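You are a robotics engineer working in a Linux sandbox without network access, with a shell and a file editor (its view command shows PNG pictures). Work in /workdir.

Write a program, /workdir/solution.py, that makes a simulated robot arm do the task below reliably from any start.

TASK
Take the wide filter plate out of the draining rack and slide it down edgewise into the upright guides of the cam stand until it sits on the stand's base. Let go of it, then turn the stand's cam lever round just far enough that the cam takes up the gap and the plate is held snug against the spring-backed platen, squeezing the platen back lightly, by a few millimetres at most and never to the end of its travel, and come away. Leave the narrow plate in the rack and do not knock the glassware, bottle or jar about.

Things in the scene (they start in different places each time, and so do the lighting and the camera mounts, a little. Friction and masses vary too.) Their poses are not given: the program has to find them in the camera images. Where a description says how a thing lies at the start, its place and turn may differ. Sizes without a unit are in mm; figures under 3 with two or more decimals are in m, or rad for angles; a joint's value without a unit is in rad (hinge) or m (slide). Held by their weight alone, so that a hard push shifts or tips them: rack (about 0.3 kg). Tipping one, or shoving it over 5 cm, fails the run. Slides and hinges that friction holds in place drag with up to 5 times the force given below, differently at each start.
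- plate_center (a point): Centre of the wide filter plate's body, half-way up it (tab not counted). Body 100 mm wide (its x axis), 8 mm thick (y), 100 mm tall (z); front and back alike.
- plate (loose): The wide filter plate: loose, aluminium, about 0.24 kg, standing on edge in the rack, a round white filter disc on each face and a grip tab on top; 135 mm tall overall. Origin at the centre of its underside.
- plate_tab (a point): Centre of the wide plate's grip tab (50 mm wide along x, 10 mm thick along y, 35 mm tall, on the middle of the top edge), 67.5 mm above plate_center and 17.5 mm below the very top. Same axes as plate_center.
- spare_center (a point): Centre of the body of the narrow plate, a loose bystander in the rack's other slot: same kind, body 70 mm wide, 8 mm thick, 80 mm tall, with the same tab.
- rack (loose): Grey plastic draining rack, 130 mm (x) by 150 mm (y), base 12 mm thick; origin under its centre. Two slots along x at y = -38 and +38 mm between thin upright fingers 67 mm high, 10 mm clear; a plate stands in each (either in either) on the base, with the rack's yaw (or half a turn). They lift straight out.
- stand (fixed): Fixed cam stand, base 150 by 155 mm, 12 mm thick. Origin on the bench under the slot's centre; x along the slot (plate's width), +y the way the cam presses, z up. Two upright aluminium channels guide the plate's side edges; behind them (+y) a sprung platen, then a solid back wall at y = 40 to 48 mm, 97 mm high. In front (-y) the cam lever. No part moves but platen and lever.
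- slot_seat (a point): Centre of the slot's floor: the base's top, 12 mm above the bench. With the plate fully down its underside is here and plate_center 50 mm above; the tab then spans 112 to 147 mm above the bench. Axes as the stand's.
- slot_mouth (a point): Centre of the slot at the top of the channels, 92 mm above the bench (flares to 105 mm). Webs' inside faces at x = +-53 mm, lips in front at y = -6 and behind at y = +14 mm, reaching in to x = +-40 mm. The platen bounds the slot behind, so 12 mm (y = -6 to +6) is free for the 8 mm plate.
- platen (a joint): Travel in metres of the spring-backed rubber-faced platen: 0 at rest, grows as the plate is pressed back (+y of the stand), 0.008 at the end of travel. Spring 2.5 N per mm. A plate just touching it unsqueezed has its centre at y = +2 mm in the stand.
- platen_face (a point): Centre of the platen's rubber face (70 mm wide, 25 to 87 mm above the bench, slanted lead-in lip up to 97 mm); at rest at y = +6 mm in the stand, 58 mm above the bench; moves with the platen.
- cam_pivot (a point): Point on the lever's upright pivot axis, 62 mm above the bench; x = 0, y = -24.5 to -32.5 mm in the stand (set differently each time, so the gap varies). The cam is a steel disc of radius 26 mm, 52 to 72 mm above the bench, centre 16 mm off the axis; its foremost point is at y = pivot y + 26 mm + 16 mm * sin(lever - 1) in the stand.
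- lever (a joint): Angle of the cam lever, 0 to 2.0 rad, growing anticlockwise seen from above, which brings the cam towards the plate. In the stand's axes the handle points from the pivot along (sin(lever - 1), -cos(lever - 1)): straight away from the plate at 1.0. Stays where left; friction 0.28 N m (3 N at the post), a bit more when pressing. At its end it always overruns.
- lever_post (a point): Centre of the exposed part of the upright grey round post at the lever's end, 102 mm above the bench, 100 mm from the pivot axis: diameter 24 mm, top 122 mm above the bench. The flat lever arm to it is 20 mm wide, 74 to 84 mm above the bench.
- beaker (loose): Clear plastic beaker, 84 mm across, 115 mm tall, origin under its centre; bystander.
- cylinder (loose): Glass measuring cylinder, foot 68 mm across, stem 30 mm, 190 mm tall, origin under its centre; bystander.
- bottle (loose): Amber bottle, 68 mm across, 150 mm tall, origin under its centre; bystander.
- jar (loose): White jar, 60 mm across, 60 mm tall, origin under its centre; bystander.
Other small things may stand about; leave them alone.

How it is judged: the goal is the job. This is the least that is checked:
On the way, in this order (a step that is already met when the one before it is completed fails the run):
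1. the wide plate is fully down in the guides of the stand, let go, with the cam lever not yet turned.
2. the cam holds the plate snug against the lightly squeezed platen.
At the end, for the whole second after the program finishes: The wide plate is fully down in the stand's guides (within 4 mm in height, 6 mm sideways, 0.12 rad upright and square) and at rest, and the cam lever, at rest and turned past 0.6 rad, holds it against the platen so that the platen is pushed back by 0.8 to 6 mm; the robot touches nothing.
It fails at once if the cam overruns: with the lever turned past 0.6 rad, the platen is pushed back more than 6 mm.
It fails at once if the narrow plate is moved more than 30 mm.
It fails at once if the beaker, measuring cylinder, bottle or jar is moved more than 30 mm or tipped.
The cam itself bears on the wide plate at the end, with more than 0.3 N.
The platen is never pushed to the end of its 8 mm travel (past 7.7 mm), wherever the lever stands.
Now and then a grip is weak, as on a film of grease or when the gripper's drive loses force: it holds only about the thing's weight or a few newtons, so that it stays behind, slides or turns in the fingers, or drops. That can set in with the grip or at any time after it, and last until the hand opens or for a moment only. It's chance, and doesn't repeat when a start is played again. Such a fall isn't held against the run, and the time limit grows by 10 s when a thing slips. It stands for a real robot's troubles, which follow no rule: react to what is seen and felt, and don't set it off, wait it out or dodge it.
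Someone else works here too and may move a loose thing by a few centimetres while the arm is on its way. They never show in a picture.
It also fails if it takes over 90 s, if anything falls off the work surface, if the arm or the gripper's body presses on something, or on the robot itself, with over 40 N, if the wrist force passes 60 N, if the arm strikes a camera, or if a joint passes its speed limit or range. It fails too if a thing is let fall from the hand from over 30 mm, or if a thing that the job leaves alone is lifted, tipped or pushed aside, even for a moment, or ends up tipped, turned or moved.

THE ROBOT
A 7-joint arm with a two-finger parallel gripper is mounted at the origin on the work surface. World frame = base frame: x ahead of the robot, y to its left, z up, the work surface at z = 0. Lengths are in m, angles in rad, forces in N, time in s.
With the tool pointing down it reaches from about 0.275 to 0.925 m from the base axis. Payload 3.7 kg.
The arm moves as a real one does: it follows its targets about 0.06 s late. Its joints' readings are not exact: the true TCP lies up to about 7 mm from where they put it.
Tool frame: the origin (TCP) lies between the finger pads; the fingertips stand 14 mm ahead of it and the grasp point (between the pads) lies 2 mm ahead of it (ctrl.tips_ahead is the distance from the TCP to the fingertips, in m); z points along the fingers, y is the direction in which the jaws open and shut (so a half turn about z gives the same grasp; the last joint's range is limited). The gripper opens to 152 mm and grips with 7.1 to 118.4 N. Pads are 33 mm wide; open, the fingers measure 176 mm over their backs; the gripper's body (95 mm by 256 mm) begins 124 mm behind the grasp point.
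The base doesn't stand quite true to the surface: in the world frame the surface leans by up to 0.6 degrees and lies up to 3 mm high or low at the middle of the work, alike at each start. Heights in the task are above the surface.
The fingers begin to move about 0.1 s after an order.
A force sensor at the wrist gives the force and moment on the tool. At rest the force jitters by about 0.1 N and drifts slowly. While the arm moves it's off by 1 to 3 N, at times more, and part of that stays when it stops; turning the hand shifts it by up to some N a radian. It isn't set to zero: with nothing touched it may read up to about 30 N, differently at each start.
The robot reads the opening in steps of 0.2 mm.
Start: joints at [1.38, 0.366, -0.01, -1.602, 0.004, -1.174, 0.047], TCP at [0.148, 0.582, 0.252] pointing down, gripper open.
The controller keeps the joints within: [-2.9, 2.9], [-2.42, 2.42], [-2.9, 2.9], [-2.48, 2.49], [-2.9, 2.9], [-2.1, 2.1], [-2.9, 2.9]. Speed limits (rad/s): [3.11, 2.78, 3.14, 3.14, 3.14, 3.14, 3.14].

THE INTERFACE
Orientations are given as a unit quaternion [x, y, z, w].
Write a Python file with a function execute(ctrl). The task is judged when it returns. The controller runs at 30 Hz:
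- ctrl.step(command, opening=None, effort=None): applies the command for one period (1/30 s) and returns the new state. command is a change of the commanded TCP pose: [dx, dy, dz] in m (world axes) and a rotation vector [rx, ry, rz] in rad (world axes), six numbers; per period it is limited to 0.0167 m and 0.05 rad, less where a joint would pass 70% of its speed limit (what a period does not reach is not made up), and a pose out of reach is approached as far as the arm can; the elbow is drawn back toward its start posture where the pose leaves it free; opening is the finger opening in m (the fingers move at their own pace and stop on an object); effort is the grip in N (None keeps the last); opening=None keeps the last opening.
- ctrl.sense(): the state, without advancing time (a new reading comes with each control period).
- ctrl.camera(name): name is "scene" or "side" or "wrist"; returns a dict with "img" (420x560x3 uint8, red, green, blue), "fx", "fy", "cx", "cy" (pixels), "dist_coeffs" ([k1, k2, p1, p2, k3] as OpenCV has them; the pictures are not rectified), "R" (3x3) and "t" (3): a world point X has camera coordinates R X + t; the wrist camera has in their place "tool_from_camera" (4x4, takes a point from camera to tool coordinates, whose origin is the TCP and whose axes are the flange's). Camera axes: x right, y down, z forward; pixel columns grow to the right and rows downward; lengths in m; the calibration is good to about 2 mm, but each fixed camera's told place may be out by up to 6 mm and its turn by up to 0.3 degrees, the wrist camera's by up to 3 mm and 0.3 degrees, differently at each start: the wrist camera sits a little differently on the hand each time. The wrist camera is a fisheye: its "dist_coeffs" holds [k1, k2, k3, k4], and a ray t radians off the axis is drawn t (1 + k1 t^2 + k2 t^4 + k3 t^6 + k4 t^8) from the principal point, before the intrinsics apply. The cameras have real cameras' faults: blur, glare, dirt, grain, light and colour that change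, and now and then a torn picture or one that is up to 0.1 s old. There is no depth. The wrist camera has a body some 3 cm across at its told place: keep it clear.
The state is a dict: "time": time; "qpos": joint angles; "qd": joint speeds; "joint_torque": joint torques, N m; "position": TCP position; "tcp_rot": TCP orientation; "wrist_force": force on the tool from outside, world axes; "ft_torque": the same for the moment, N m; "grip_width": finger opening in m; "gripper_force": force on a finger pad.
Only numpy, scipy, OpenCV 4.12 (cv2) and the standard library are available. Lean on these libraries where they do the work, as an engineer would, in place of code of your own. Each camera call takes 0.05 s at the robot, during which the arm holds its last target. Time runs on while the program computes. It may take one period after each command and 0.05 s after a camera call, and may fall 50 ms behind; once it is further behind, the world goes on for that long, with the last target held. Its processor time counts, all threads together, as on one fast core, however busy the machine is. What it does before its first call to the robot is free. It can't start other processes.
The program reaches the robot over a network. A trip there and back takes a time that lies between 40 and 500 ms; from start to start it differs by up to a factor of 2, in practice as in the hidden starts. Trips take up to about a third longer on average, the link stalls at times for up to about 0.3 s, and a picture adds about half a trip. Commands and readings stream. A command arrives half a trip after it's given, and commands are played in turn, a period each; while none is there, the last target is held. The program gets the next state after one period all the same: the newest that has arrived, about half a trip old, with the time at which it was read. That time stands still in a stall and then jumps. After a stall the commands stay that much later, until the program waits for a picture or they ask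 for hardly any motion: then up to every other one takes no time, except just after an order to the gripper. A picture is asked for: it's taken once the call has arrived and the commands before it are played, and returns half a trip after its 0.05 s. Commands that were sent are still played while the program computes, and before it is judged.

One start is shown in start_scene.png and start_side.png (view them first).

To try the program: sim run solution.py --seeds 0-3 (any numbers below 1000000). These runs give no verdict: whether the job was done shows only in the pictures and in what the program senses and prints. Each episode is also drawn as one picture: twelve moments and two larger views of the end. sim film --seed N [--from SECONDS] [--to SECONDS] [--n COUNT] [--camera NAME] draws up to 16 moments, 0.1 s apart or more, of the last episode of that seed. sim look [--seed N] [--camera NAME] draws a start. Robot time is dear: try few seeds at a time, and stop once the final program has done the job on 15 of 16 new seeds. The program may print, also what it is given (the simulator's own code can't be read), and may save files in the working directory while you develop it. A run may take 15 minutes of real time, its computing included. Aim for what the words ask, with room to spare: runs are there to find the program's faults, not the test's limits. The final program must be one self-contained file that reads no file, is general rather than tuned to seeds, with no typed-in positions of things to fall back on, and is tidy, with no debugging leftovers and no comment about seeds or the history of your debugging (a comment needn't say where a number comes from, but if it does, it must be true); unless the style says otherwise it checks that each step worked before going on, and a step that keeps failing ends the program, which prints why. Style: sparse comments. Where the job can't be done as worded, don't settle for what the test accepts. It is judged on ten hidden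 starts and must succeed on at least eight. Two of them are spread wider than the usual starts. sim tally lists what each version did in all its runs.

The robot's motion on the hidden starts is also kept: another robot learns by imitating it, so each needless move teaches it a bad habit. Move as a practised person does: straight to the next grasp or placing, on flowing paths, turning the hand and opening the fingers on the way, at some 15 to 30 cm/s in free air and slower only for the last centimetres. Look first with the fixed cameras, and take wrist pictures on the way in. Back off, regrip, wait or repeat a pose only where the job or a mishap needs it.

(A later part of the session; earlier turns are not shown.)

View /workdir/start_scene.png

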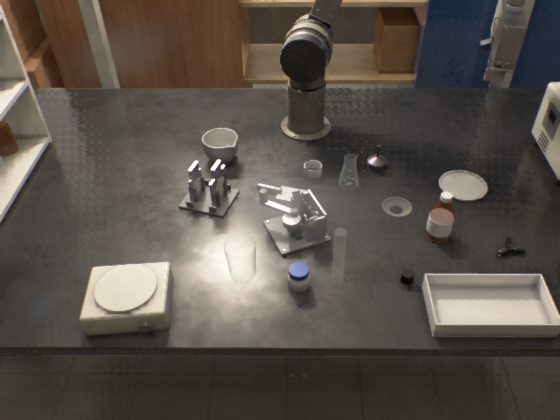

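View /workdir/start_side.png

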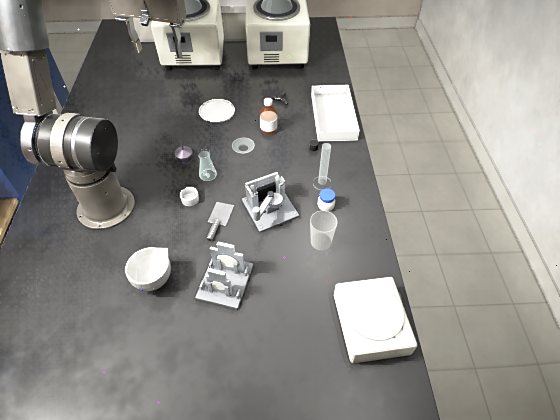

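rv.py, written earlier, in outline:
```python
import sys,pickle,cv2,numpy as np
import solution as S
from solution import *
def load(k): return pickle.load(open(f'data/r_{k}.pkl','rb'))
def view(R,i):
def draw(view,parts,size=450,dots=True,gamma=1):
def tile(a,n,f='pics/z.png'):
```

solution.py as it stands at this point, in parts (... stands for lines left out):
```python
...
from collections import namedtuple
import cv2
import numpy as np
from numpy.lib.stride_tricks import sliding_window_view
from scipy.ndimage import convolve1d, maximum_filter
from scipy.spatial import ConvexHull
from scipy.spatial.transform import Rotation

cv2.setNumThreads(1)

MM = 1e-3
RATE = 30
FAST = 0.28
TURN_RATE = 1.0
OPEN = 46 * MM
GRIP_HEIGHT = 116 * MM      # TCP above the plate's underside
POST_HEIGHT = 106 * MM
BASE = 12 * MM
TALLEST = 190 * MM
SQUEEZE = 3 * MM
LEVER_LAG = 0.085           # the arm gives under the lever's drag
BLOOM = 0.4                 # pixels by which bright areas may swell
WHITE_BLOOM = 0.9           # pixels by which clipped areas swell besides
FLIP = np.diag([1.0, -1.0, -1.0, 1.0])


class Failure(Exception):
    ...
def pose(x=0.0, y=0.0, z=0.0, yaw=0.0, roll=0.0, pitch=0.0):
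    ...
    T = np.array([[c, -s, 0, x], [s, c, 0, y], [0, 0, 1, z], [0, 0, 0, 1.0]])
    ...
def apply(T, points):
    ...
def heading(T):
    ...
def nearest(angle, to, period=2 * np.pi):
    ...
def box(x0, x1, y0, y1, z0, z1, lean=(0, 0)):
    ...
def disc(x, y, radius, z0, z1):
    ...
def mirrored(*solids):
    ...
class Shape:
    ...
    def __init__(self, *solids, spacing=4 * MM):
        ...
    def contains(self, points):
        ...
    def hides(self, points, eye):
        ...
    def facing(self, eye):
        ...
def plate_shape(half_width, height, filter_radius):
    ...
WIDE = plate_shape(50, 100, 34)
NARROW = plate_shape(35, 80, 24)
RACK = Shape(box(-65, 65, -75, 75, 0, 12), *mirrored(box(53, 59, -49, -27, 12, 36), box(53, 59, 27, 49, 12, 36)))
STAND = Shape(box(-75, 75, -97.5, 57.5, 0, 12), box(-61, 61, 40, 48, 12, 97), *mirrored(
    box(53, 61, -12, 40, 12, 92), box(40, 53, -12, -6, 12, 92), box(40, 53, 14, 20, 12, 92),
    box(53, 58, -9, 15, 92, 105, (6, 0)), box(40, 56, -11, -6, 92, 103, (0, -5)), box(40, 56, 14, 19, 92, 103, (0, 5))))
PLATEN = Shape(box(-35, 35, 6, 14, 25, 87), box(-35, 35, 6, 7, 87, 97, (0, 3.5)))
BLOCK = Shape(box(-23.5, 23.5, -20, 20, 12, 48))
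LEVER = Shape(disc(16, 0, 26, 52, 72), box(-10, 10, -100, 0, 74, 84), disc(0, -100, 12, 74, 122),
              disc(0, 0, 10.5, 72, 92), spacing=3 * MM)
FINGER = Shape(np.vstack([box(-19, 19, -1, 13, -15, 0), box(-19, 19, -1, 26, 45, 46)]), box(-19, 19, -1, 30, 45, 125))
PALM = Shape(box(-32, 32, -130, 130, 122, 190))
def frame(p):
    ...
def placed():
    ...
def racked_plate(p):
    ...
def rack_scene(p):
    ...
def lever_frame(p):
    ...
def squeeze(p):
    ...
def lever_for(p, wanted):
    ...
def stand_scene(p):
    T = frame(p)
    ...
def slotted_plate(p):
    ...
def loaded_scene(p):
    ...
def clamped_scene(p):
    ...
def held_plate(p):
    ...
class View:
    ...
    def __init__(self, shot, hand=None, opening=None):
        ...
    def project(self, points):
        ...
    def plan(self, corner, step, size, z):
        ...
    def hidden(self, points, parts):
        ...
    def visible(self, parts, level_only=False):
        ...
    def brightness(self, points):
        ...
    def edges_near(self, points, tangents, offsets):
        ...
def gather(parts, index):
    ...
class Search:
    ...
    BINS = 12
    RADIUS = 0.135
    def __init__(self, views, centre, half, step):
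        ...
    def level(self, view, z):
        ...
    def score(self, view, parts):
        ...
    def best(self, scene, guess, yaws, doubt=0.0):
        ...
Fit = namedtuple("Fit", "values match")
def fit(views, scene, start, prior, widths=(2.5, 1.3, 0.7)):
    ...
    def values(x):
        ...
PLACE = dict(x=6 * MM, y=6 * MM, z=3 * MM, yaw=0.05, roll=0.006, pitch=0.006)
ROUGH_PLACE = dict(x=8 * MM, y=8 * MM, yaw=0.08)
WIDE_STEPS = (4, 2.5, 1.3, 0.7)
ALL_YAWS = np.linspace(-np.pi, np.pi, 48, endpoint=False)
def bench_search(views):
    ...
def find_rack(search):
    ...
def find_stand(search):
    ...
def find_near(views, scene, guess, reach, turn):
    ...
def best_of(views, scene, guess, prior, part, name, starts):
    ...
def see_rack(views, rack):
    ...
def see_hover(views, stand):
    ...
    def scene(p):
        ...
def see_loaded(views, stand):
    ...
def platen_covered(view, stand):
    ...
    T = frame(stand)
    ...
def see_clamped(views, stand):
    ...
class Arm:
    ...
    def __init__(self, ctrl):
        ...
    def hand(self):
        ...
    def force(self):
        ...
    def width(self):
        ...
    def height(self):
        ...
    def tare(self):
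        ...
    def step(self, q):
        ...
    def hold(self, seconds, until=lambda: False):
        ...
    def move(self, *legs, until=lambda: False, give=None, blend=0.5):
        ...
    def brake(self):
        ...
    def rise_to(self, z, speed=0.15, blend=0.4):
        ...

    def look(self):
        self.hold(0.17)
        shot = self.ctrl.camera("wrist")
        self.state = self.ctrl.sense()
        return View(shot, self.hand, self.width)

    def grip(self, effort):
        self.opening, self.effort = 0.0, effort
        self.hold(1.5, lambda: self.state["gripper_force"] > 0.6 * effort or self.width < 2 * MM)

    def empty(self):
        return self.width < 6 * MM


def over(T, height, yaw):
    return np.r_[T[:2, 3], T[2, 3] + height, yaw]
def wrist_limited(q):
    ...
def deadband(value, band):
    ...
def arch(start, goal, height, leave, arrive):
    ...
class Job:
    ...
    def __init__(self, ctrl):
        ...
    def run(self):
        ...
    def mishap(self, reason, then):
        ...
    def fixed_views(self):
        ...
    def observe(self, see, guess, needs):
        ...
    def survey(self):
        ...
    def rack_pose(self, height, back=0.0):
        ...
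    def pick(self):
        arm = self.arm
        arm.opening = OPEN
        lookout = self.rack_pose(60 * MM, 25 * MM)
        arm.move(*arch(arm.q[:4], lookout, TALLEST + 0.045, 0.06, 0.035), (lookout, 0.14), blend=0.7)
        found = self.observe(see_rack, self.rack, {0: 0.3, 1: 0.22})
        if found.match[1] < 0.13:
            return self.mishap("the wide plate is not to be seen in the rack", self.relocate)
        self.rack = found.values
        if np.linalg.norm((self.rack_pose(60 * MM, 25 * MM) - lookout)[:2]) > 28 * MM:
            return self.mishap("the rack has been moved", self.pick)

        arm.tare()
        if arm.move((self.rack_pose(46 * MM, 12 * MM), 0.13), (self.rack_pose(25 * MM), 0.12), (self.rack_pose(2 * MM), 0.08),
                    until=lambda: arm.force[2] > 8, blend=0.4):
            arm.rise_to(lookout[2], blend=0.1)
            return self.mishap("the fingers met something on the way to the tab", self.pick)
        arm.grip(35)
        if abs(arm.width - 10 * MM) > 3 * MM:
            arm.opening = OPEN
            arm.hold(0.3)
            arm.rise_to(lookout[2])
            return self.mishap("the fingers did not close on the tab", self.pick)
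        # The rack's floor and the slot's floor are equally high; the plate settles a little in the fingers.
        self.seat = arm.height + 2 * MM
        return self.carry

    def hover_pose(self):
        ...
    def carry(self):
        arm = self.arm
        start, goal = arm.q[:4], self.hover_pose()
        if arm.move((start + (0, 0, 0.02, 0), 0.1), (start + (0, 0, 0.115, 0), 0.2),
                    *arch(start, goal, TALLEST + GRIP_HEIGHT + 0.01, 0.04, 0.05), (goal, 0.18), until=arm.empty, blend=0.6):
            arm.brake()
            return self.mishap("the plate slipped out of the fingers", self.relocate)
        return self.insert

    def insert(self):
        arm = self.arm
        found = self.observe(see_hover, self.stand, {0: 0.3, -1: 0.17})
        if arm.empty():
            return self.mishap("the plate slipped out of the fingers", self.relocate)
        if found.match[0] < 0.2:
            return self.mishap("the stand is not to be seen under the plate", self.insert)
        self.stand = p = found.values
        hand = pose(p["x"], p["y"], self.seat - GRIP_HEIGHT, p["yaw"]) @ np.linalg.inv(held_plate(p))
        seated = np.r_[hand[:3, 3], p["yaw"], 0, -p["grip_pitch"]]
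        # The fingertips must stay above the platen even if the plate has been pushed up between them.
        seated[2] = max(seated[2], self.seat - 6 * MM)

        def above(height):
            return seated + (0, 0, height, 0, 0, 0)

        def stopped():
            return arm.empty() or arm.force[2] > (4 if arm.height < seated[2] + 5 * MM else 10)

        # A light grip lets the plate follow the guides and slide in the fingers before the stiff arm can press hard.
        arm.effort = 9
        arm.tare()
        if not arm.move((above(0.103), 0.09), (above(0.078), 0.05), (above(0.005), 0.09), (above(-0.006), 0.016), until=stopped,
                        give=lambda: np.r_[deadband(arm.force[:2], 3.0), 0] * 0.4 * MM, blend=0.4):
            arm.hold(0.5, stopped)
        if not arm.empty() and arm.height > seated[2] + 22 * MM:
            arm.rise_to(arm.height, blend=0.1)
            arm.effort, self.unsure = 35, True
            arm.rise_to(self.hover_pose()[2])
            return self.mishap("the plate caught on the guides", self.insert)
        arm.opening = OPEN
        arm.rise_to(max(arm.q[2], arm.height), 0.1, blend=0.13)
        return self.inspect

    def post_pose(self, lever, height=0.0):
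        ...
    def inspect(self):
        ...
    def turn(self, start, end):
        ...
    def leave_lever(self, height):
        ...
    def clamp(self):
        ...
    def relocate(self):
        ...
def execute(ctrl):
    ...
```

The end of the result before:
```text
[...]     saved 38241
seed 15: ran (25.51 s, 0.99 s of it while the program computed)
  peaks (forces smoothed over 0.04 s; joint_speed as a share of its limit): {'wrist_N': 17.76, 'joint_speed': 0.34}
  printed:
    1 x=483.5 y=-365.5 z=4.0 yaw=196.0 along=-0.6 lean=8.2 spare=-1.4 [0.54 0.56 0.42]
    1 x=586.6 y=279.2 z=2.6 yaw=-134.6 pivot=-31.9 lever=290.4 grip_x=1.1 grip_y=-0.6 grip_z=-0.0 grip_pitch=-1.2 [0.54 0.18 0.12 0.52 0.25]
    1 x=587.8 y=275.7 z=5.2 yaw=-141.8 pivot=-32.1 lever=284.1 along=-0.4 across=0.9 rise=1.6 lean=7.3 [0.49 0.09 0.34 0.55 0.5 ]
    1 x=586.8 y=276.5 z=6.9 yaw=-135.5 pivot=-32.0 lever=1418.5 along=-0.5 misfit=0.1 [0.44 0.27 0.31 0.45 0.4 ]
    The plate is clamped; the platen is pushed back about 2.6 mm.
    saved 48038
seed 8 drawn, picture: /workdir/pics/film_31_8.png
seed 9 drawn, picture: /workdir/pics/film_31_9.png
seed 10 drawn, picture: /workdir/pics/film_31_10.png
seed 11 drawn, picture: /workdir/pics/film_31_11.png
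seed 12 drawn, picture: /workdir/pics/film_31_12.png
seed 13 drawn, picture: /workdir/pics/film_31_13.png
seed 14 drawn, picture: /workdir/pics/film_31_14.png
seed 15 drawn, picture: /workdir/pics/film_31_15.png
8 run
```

```bash
cd /workdir; python3 rv.py 78903 44575 87095; python3 -c "
from rv import *
R=load('78903')
for q,o,z,s in R['steps']:
  if 7.9<s['time']<9.3: print(round(s['time'],2),round(q[2]*1e3,1),round(s['position'][2]*1e3,1),s['wrist_force']-z,round(s['grip_width']*1e3,1),round(s['gripper_force'],1))"
```

View /workdir/pics/z2.png

View /workdir/pics/film_31_12.png

```text
7.92 132.8 130.4 [-3.1  1.9 20.1] 9.8 35.0
7.95 133.0 130.5 [-1.6  1.5  9.7] 9.8 35.0
7.99 133.3 130.4 [-1.2  1.3 14.5] 9.8 35.0
8.03 133.8 130.4 [-0.6  0.9 12.6] 9.8 35.0
8.06 134.5 130.2 [0.3 0.3 0.6] 10.0 14.9
8.09 135.5 129.8 [ 0.2 -0.2 -0.1] 10.0 5.8
8.13 136.8 129.5 [ 0.4 -0.4 -0.6] 10.0 4.3
8.17 138.5 129.5 [ 0.6 -0.3 -1.2] 10.0 4.1
8.2 140.7 129.7 [ 0.6 -0.5 -1.5] 10.0 4.1
8.23 143.2 130.1 [ 0.4  0.2 -1.6] 10.0 4.1
8.26 146.3 130.5 [ 0.3 -0.4 -1.2] 10.0 4.1
8.29 149.9 131.2 [-0.  -0.1 -1.3] 10.0 4.1
8.33 154.0 132.3 [ 0.1  0.  -1.6] 10.0 4.1
8.37 158.5 133.3 [-0.2  0.9 -1.6] 10.0 4.1
8.4 163.5 134.4 [ 0.1  1.1 -1.1] 10.1 4.1
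8.43 168.9 135.8 [ 1.2  0.4 -1. ] 10.1 4.1
8.46 174.5 136.9 [ 1.1  0.6 -1.4] 10.0 4.1
8.48 180.5 138.1 [ 0.6  0.8 -1.5] 10.0 4.1
8.52 186.7 140.0 [ 0.7 -1.3 -1.9] 10.0 4.1
8.57 193.0 144.0 [-1.1 -0.4 -3.1] 10.0 4.1
8.6 199.5 147.7 [-0.9 -0.9 -2.9] 10.0 4.1
8.63 206.2 152.2 [-0.2  0.1 -2.3] 10.0 4.1
8.67 213.0 157.4 [-0.7 -0.6 -2.3] 10.0 4.1
8.69 219.8 161.5 [-0.1  0.2 -1.9] 10.0 4.1
8.72 226.7 167.4 [ 0.6  0.4 -1.3] 7.6 0.0
8.75 233.8 172.0 [ 1.3  1.1 -1.5] 4.5 0.0
8.78 239.7 178.2 [ 0.1 -0.2 -0.8] 2.2 0.0
8.82 244.3 184.5 [ 0.5  0.6 -0.4] 1.0 0.0
8.85 247.9 190.9 [ 0.8  0.2 -1.6] 0.5 0.0
8.88 250.2 197.5 [ 0.6 -1.2 -0.4] 0.5 0.0
8.9 251.4 200.8 [-0.3 -1.2 -0.3] 0.5 0.0
8.93 251.4 207.5 [-0.  -1.7 -0.5] 0.5 0.0
8.97 251.4 216.1 [ 0.6 -0.4 -1.2] 0.5 0.0
9.01 251.4 223.0 [-0.  -1.8 -1.2] 0.5 0.0
9.07 251.4 235.0 [1.8 0.4 0.8] 0.5 0.0
9.09 251.4 239.7 [ 0.7 -0.6  0.7] 0.5 0.0
9.12 251.4 245.2 [ 0.7 -1.1  0.6] 0.5 0.0
9.16 251.4 249.5 [ 0.5 -0.6  0.6] 0.5 0.0
9.2 251.4 252.9 [-0.1 -0.6  1.8] 0.5 0.0
9.23 251.4 254.1 [ 0.2 -0.4  1.7] 0.5 0.0
9.26 251.4 254.2 [0.5 0.1 0.4] 0.5 0.0
9.29 251.4 254.0 [ 0.2  0.4 -1.5] 0.5 0.0
```

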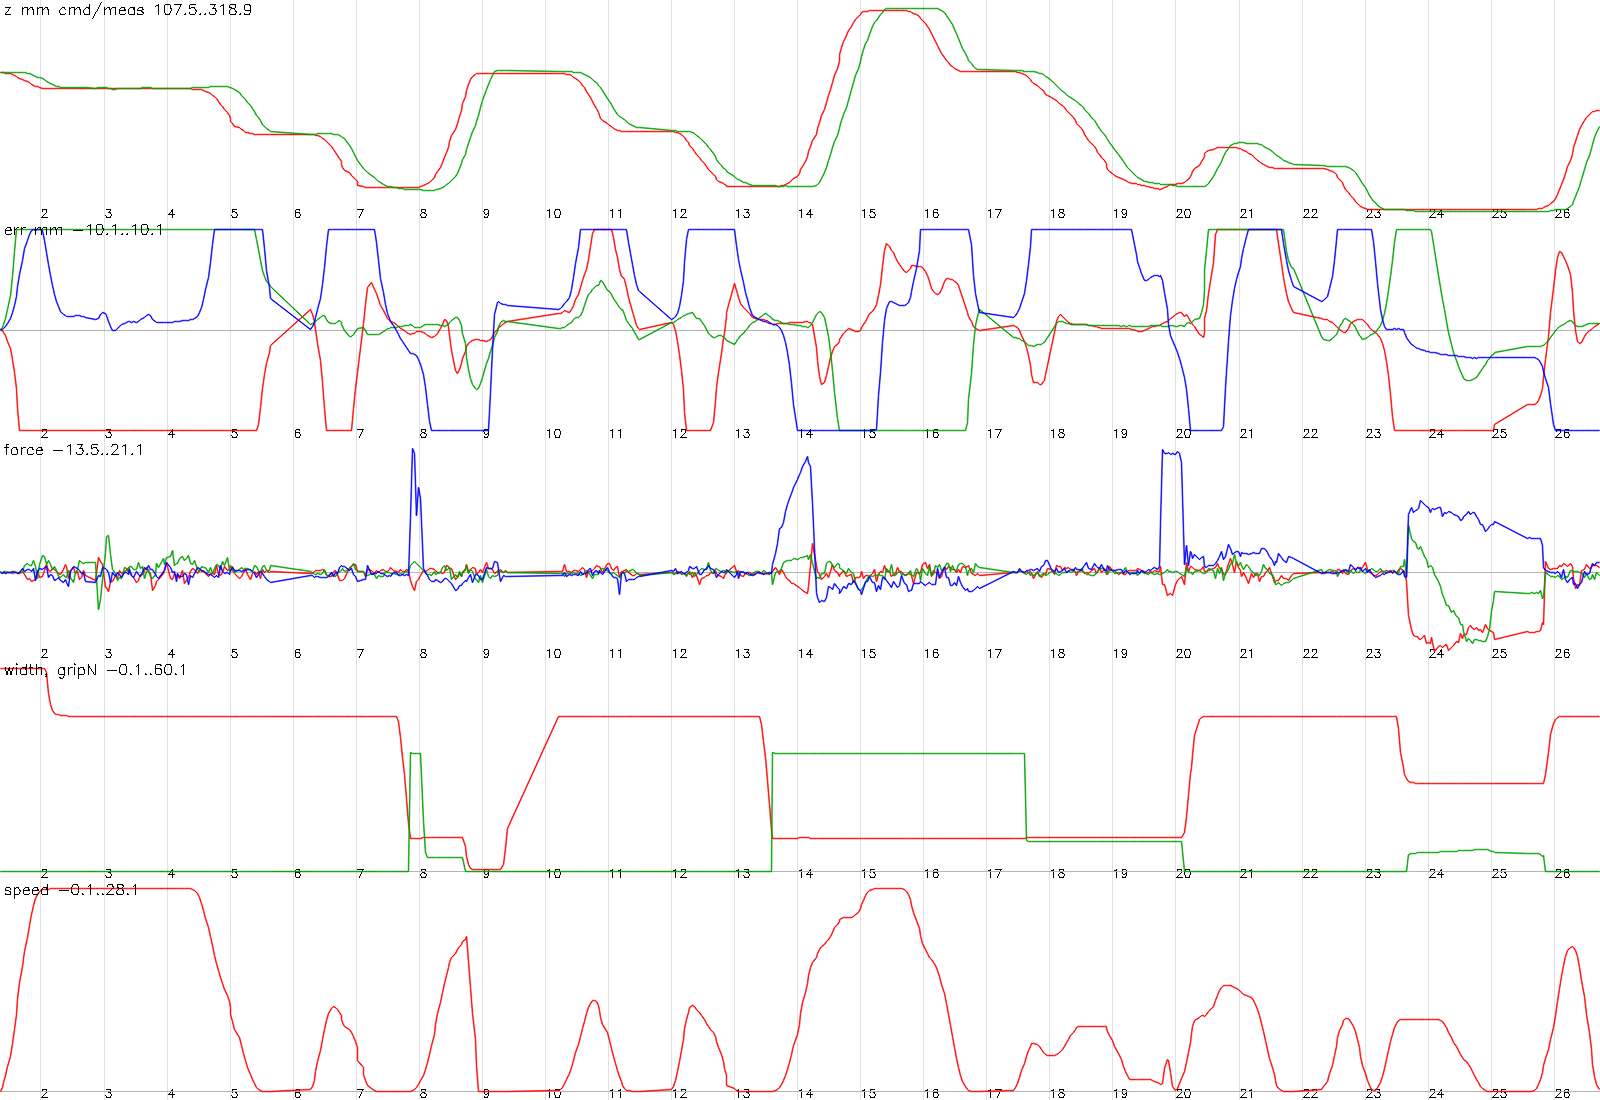

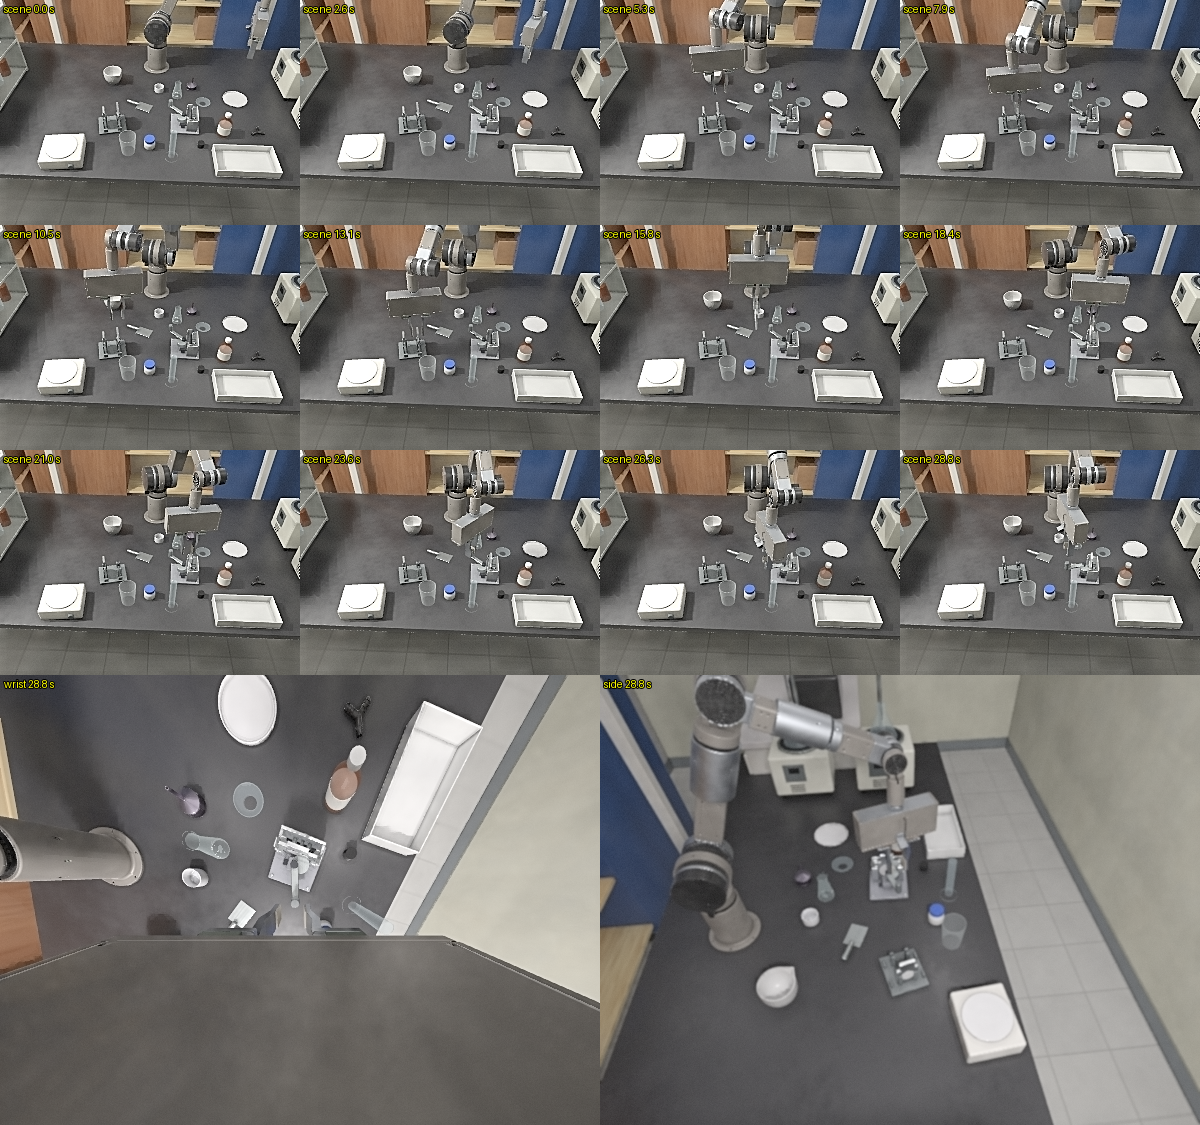

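```bash
cd /workdir; python3 - <<'E'
s=open('solution.py').read()
def rep(a,b):
    global s
    assert a in s,a
    s=s.replace(a,b)
rep("LEVER_LAG = 0.085 ","LEVER_LAG = 0.12  ")
rep('''    def grip(self, effort):
        self.opening, self.effort = 0.0, effort
        self.hold(1.5, lambda: self.state["gripper_force"] > 0.6 * effort or self.width < 2 * MM)

''','')
rep('''        return self.width < 6 * MM
''','''        return self.width < 6 * MM

    def weak(self):
        return self.state["gripper_force"] < 0.4 * self.effort
''')
rep('''(self.rack_pose(25 * MM), 0.12), (self.rack_pose(2 * MM), 0.08),
                    until''','''(self.rack_pose(25 * MM), 0.12),
                    (self.rack_pose(9 * MM), 0.1), (self.rack_pose(2 * MM), 0.045), until''')
rep('''        arm.grip(35)
        if abs(arm.width - 10 * MM) > 3 * MM:
            arm.opening = OPEN
            arm.hold(0.3)
            arm.rise_to(lookout[2])
''','''        return self.grip

    def grip(self):
        arm = self.arm
        arm.opening, arm.effort = 0.0, FIRM
        arm.hold(1.5, lambda: arm.empty() or (arm.width < 13 * MM and not arm.weak()))
        if abs(arm.width - 10 * MM) > 3 * MM:
            arm.opening = OPEN
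            arm.hold(0.3)
            arm.rise_to(self.rack_pose(60 * MM)[2])
''')
rep("arm.hold(1.5, lambda: arm.empty()","arm.hold(1.2, lambda: arm.empty()")
rep('''        if arm.move((start + (0, 0, 0.02, 0), 0.1), (start + (0, 0, 0.115, 0), 0.2),
                    *arch(start, goal, TALLEST + GRIP_HEIGHT + 0.01, 0.04, 0.05), (goal, 0.18), until=arm.empty, blend=0.6):
            arm.brake()
            return self.mishap("the plate slipped out of the fingers", self.relocate)
        return self.insert
''','''
        def barely_lifted(margin):
            return arm.q[2] < start[2] + margin

        def slipping():
            self.unsure |= arm.weak()
            return arm.empty() or (arm.weak() and barely_lifted(17 * MM))

        if not arm.move((start + (0, 0, 0.02, 0), 0.1), (start + (0, 0, 0.115, 0), 0.2),
                        *arch(start, goal, TALLEST + GRIP_HEIGHT + 0.01, 0.04, 0.05), (goal, 0.18), until=slipping, blend=0.6):
            return self.insert
        arm.brake()
        self.unsure = False
        if arm.empty():
            return self.mishap("the plate slipped out of the fingers", self.relocate)
        arm.effort = LIGHT
        arm.rise_to(start[2], 0.06, blend=0.2)
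        arm.opening = OPEN / 2
        arm.hold(1.2, lambda: arm.width > 16 * MM)
        return self.mishap("the grip went weak in the rack", self.grip)
''')
rep('''        def barely_lifted(margin):
            return arm.q[2] < start[2] + margin

''','')
rep("barely_lifted(17 * MM)","arm.q[2] < start[2] + 17 * MM")
rep("arm.effort = 9\n","arm.effort = LIGHT\n")
rep("arm.effort, self.unsure = 35, True","arm.effort, self.unsure = FIRM, True")
rep("OPEN = 46 * MM\n","OPEN = 46 * MM\nFIRM, LIGHT = 35, 9\n")
s=s.replace("rise_to(","to_height(")
open('solution.py','w').write(s)
E
cat > injA.py <<'E'

# wrong survey (as if the rack had been moved), false weak grip, insertion aimed 12 mm in front, post missed
_sv=Job.survey
def _s(self):
    r=_sv(self); self.rack={**self.rack,'x':self.rack['x']+.035,'y':self.rack['y']-.04,'yaw':self.rack['yaw']+.2}; return r
Job.survey=_s
_n=dict(w=0,h=0)
_wk=Arm.weak
def _w(self):
    if _n['w']<3 and self.stride[2]>.002 and self.opening==0: _n['w']+=1; return True
    return _wk(self)
Arm.weak=_w
_sh=see_hover
def see_hover(views,stand):
    f=_sh(views,stand); _n['h']+=1
    if _n['h']==1: f.values['grip_y']+=.011
    return f
E
cat > injB.py <<'E'

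# insertion aimed 16 mm to the side; the fingers give way on the first lever turn
_n=dict(t=0,h=0)
_sh=see_hover
def see_hover(views,stand):
    f=_sh(views,stand); _n['h']+=1
    if _n['h']==1: f.values['grip_x']+=.016
    return f
_t=Job.turn
def _tt(self,a,b):
    _n['t']+=1
    if _n['t']==1: self.arm.opening=.11
    return _t(self,a,b)
Job.turn=_tt
E
cat solution.py tail.py injA.py > devA.py; cat solution.py tail.py injB.py > devB.py; sim run devA.py --seeds 16 | grep -v "^    2 "| cut -c1-200; sim run devB.py --seeds 17 | grep -v "^    2 "| cut -c1-200
```

```text
seed 16: ran (29.75 s, 2.68 s of it while the program computed)
  peaks (forces smoothed over 0.04 s; joint_speed as a share of its limit): {'wrist_N': 48.43, 'joint_speed': 0.36}
  printed:
    1 x=494.6 y=-207.9 z=3.0 yaw=-2713.9 along=1.1 lean=5.1 spare=1.6 [0.6  0.36 0.27]
    6.1 s: the rack has been moved
    1 x=492.9 y=-207.5 z=2.4 yaw=-2710.2 along=1.3 lean=2.5 spare=1.1 [0.52 0.36 0.28]
    11.2 s: the grip went weak in the rack
    1 x=636.4 y=86.5 z=1.1 yaw=51.5 pivot=-31.8 lever=85.6 grip_x=-0.0 grip_y=-1.0 grip_z=0.0 grip_pitch=-0.1 [0.59 0.   0.41 0.39 0.18]
    3 x=636.2 y=86.7 z=-0.2 yaw=54.1 pivot=-31.8 lever=90.5 grip_x=3.1 grip_y=-0.9 grip_z=0.1 grip_pitch=-1.9 [0.48 0.35 0.38 0.42 0.33]
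    3 x=636.2 y=86.5 z=-0.8 yaw=54.8 pivot=-32.0 lever=85.8 grip_x=2.9 grip_y=-1.5 grip_z=-16.4 grip_pitch=-6.7 [0.48 0.34 0.42 0.42 0.29]
    3 x=636.2 y=86.9 z=-0.9 yaw=53.5 pivot=-32.2 lever=85.1 grip_x=3.8 grip_y=-0.6 grip_z=-7.4 grip_pitch=-3.8 [0.48 0.36 0.41 0.42 0.35]
    3 x=636.2 y=86.9 z=-0.3 yaw=53.1 pivot=-32.1 lever=85.7 grip_x=3.5 grip_y=-0.8 grip_z=-5.1 grip_pitch=-9.8 [0.48 0.37 0.41 0.42 0.35]
    3 x=636.2 y=86.9 z=-0.2 yaw=53.1 pivot=-32.1 lever=86.5 grip_x=4.2 grip_y=-1.4 grip_z=2.4 grip_pitch=-3.2 [0.48 0.37 0.41 0.41 0.34]
    3 x=636.3 y=86.9 z=0.2 yaw=53.1 pivot=-32.2 lever=86.2 grip_x=4.4 grip_y=-1.5 grip_z=5.1 grip_pitch=-1.3 [0.48 0.38 0.41 0.42 0.33]
    3 x=636.3 y=86.8 z=0.7 yaw=52.9 pivot=-32.1 lever=86.1 grip_x=4.7 grip_y=-1.9 grip_z=7.3 grip_pitch=5.2 [0.48 0.38 0.41 0.42 0.32]
    3 x=636.3 y=86.9 z=-0.0 yaw=53.5 pivot=-32.1 lever=86.6 grip_x=3.8 grip_y=-3.2 grip_z=26.4 grip_pitch=4.3 [0.46 0.38 0.41 0.42 0.28]
    3 x=636.1 y=87.0 z=-0.4 yaw=53.2 pivot=-32.2 lever=84.9 grip_x=3.0 grip_y=-1.9 grip_z=-0.5 grip_pitch=-201.5 [0.47 0.38 0.4  0.41 0.27]
    3 x=636.3 y=87.0 z=-0.0 yaw=53.2 pivot=-32.1 lever=85.1 grip_x=3.1 grip_y=-1.0 grip_z=-4.4 grip_pitch=-41.2 [0.48 0.38 0.42 0.41 0.34]
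    3 x=636.2 y=87.0 z=-0.0 yaw=53.5 pivot=-32.1 lever=85.5 grip_x=3.6 grip_y=-0.8 grip_z=-4.2 grip_pitch=-10.6 [0.48 0.37 0.41 0.42 0.34]
    3 x=636.3 y=87.0 z=0.0 yaw=53.5 pivot=-32.1 lever=86.5 grip_x=4.2 grip_y=-0.7 grip_z=-4.1 grip_pitch=10.2 [0.48 0.36 0.41 0.42 0.34]
    3 x=636.2 y=86.9 z=-0.3 yaw=53.7 pivot=-32.1 lever=85.9 grip_x=7.2 grip_y=-1.1 grip_z=0.2 grip_pitch=185.9 [0.47 0.36 0.42 0.42 0.25]
    1 x=639.0 y=82.2 z=4.5 yaw=44.6 pivot=-31.9 lever=97.5 along=0.0 across=0.6 rise=1.3 lean=2.5 [0.48 0.06 0.18 0.36 0.49]
    1 x=640.6 y=86.7 z=5.7 yaw=54.1 pivot=-32.5 lever=1450.5 along=-0.6 misfit=-0.0 [0.48 0.32 0.2  0.45 0.39]
    The plate is clamped; the platen is pushed back about 2.4 mm.
    saved 63056
seed 16 drawn, picture: /workdir/pics/film_32_16.png
1 run
seed 17: ran (42.87 s, 4.56 s of it while the program computed)
  peaks (forces smoothed over 0.04 s; joint_speed as a share of its limit): {'wrist_N': 26.43, 'joint_speed': 0.46}
  printed:
    1 x=465.8 y=-378.3 z=1.8 yaw=-21.5 along=-0.9 lean=6.9 spare=-1.1 [0.47 0.57 0.39]
    1 x=629.4 y=146.4 z=3.1 yaw=63.2 pivot=-29.5 lever=130.2 grip_x=0.5 grip_y=0.4 grip_z=0.1 grip_pitch=-0.5 [0.55 0.03 0.25 0.45 0.25]
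    15.4 s: the plate caught on the guides
    1 x=629.5 y=148.0 z=5.6 yaw=60.7 pivot=-29.8 lever=140.2 grip_x=0.0 grip_y=-1.1 grip_z=-0.0 grip_pitch=-0.1 [0.56 0.1  0.36 0.48 0.17]
    3 x=629.2 y=147.9 z=4.2 yaw=62.4 pivot=-29.8 lever=140.7 grip_x=0.5 grip_y=-0.3 grip_z=0.1 grip_pitch=-0.2 [0.46 0.41 0.32 0.47 0.19]
    3 x=629.4 y=148.0 z=4.7 yaw=61.2 pivot=-29.9 lever=141.7 grip_x=-3.4 grip_y=-1.1 grip_z=-24.3 grip_pitch=-43.9 [0.46 0.33 0.32 0.47 0.17]
    3 x=629.4 y=148.0 z=4.6 yaw=61.4 pivot=-29.9 lever=141.9 grip_x=-2.3 grip_y=-0.4 grip_z=-13.6 grip_pitch=-37.4 [0.46 0.39 0.33 0.47 0.17]
    3 x=629.3 y=147.9 z=4.4 yaw=61.8 pivot=-29.9 lever=141.2 grip_x=0.3 grip_y=-0.2 grip_z=-1.6 grip_pitch=-7.3 [0.46 0.4  0.32 0.47 0.19]
    3 x=629.3 y=147.9 z=4.7 yaw=61.5 pivot=-29.8 lever=141.5 grip_x=1.7 grip_y=-0.7 grip_z=1.6 grip_pitch=-23.7 [0.46 0.42 0.32 0.47 0.2 ]
    3 x=629.3 y=147.9 z=4.5 yaw=62.1 pivot=-29.8 lever=140.5 grip_x=4.1 grip_y=-1.1 grip_z=11.6 grip_pitch=-12.3 [0.46 0.43 0.32 0.47 0.21]
    3 x=629.4 y=148.0 z=5.1 yaw=62.3 pivot=-29.8 lever=140.8 grip_x=0.0 grip_y=-1.2 grip_z=14.4 grip_pitch=-5.7 [0.47 0.45 0.32 0.48 0.21]
    3 x=629.4 y=148.0 z=4.9 yaw=62.3 pivot=-29.8 lever=140.5 grip_x=5.5 grip_y=-1.5 grip_z=26.5 grip_pitch=-7.3 [0.47 0.48 0.32 0.47 0.19]
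    3 x=629.4 y=148.0 z=5.2 yaw=62.5 pivot=-29.8 lever=141.5 grip_x=0.3 grip_y=-1.8 grip_z=9.8 grip_pitch=-279.1 [0.46 0.46 0.32 0.48 0.21]
    3 x=629.4 y=147.9 z=5.0 yaw=62.6 pivot=-29.8 lever=140.9 grip_x=7.0 grip_y=-1.6 grip_z=10.8 grip_pitch=-151.7 [0.47 0.46 0.32 0.47 0.23]
    3 x=629.4 y=147.9 z=4.9 yaw=62.5 pivot=-29.7 lever=141.3 grip_x=5.3 grip_y=-1.6 grip_z=13.2 grip_pitch=-6.5 [0.46 0.42 0.32 0.47 0.21]
    3 x=629.4 y=147.9 z=4.5 yaw=61.8 pivot=-29.8 lever=141.4 grip_x=8.7 grip_y=-1.2 grip_z=17.7 grip_pitch=204.5 [0.46 0.41 0.32 0.47 0.24]
    3 x=629.3 y=147.9 z=4.3 yaw=61.6 pivot=-29.9 lever=141.8 grip_x=17.3 grip_y=-1.3 grip_z=17.9 grip_pitch=324.1 [0.46 0.44 0.33 0.47 0.3 ]
    1 x=632.3 y=145.4 z=8.5 yaw=57.9 pivot=-29.6 lever=140.2 along=-0.6 across=-0.2 rise=2.0 lean=3.5 [0.52 0.1  0.35 0.49 0.42]
    1 x=628.8 y=150.3 z=6.6 yaw=58.1 pivot=-31.7 lever=1252.7 along=-0.6 misfit=-1.2 [0.45 0.09 0.28 0.11 0.42]
    3 x=628.8 y=150.3 z=6.5 yaw=58.8 pivot=-32.0 lever=1242.6 along=-0.7 misfit=-0.8 [0.37 0.18 0.24 0.14 0.36]
    29.1 s: the lever did not follow the hand
    1 x=627.8 y=151.1 z=5.7 yaw=60.4 pivot=-30.2 lever=1460.1 along=-0.2 across=2.4 rise=2.6 lean=9.5 [0.5  0.31 0.41 0.12 0.45]
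    3 x=627.8 y=151.1 z=5.2 yaw=59.7 pivot=-32.4 lever=1339.0 along=-0.1 across=2.5 rise=2.6 lean=9.8 [0.44 0.32 0.28 0.22 0.39]
    3 x=627.6 y=151.3 z=4.5 yaw=60.2 pivot=-31.1 lever=-2.7 along=0.0 across=2.3 rise=3.3 lean=11.2 [0.42 0.29 0.22 0.1  0.37]
    3 x=627.6 y=151.3 z=4.4 yaw=60.7 pivot=-30.9 lever=215.5 along=-0.0 across=2.3 rise=3.5 lean=11.2 [0.42 0.29 0.25 0.08 0.37]
    3 x=627.6 y=151.4 z=4.4 yaw=60.6 pivot=-31.1 lever=397.4 along=0.0 across=2.3 rise=3.6 lean=11.2 [0.43 0.32 0.27 0.1  0.37]
    3 x=627.7 y=151.3 z=4.4 yaw=61.3 pivot=-31.3 lever=603.0 along=0.0 across=2.3 rise=3.7 lean=11.1 [0.43 0.32 0.34 0.11 0.38]
    3 x=627.7 y=151.4 z=4.4 yaw=60.9 pivot=-30.8 lever=795.7 along=0.1 across=2.3 rise=3.8 lean=11.3 [0.44 0.31 0.36 0.12 0.38]
    3 x=627.6 y=151.3 z=4.5 yaw=60.5 pivot=-30.9 lever=984.6 along=0.1 across=2.3 rise=3.6 lean=10.3 [0.44 0.31 0.31 0.16 0.38]
    3 x=627.6 y=151.3 z=4.6 yaw=60.2 pivot=-31.1 lever=1214.7 along=-0.0 across=2.3 rise=3.2 lean=10.6 [0.44 0.25 0.31 0.43 0.38]
    3 x=627.7 y=151.3 z=4.5 yaw=59.7 pivot=-33.2 lever=1342.7 along=0.1 across=2.4 rise=3.5 lean=10.4 [0.44 0.3  0.26 0.23 0.39]
    3 x=627.6 y=151.4 z=4.3 yaw=60.7 pivot=-31.5 lever=1584.6 along=0.1 across=2.3 rise=3.5 lean=10.4 [0.43 0.31 0.29 0.14 0.39]
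    31.1 s: the lever is not where it was expected
    1 x=628.7 y=151.2 z=6.0 yaw=60.7 pivot=-30.8 lever=1213.8 along=-0.1 across=2.6 rise=2.8 lean=9.4 [0.48 0.36 0.4  0.52 0.44]
    1 x=628.4 y=151.2 z=6.5 yaw=60.5 pivot=-30.6 lever=1416.2 along=-0.6 misfit=0.7 [0.48 0.36 0.39 0.45 0.42]
    1 x=629.0 y=151.2 z=6.8 yaw=59.6 pivot=-30.5 lever=1312.1 along=-0.4 misfit=0.8 [0.47 0.25 0.36 0.48 0.38]
    The plate is clamped; the platen is pushed back about 2.8 mm.
    saved 12401
seed 17 drawn, picture: /workdir/pics/film_33_17.png
1 run
```

```bash
cd /workdir; python3 -c "
from rv import *
R=load('12401');F=[f for f in R['fits'] if 'grip_x' in f['prior'] and len(f['views'])==3][-1]
P=[(getattr(S,n),T) for n,T in F['parts']]
tile([draw(view(R,i),P,560) for i in F['views']],3)
plot(R,'/tmp/b.png',10,41);plot(load('63056'),'/tmp/a.png',8,29)
cv2.imwrite('pics/z2.png',np.vstack([cv2.imread('/tmp/a.png')[:880],cv2.imread('/tmp/b.png')[:880]]))"
```

View /workdir/pics/z.png

View /workdir/pics/z2.png

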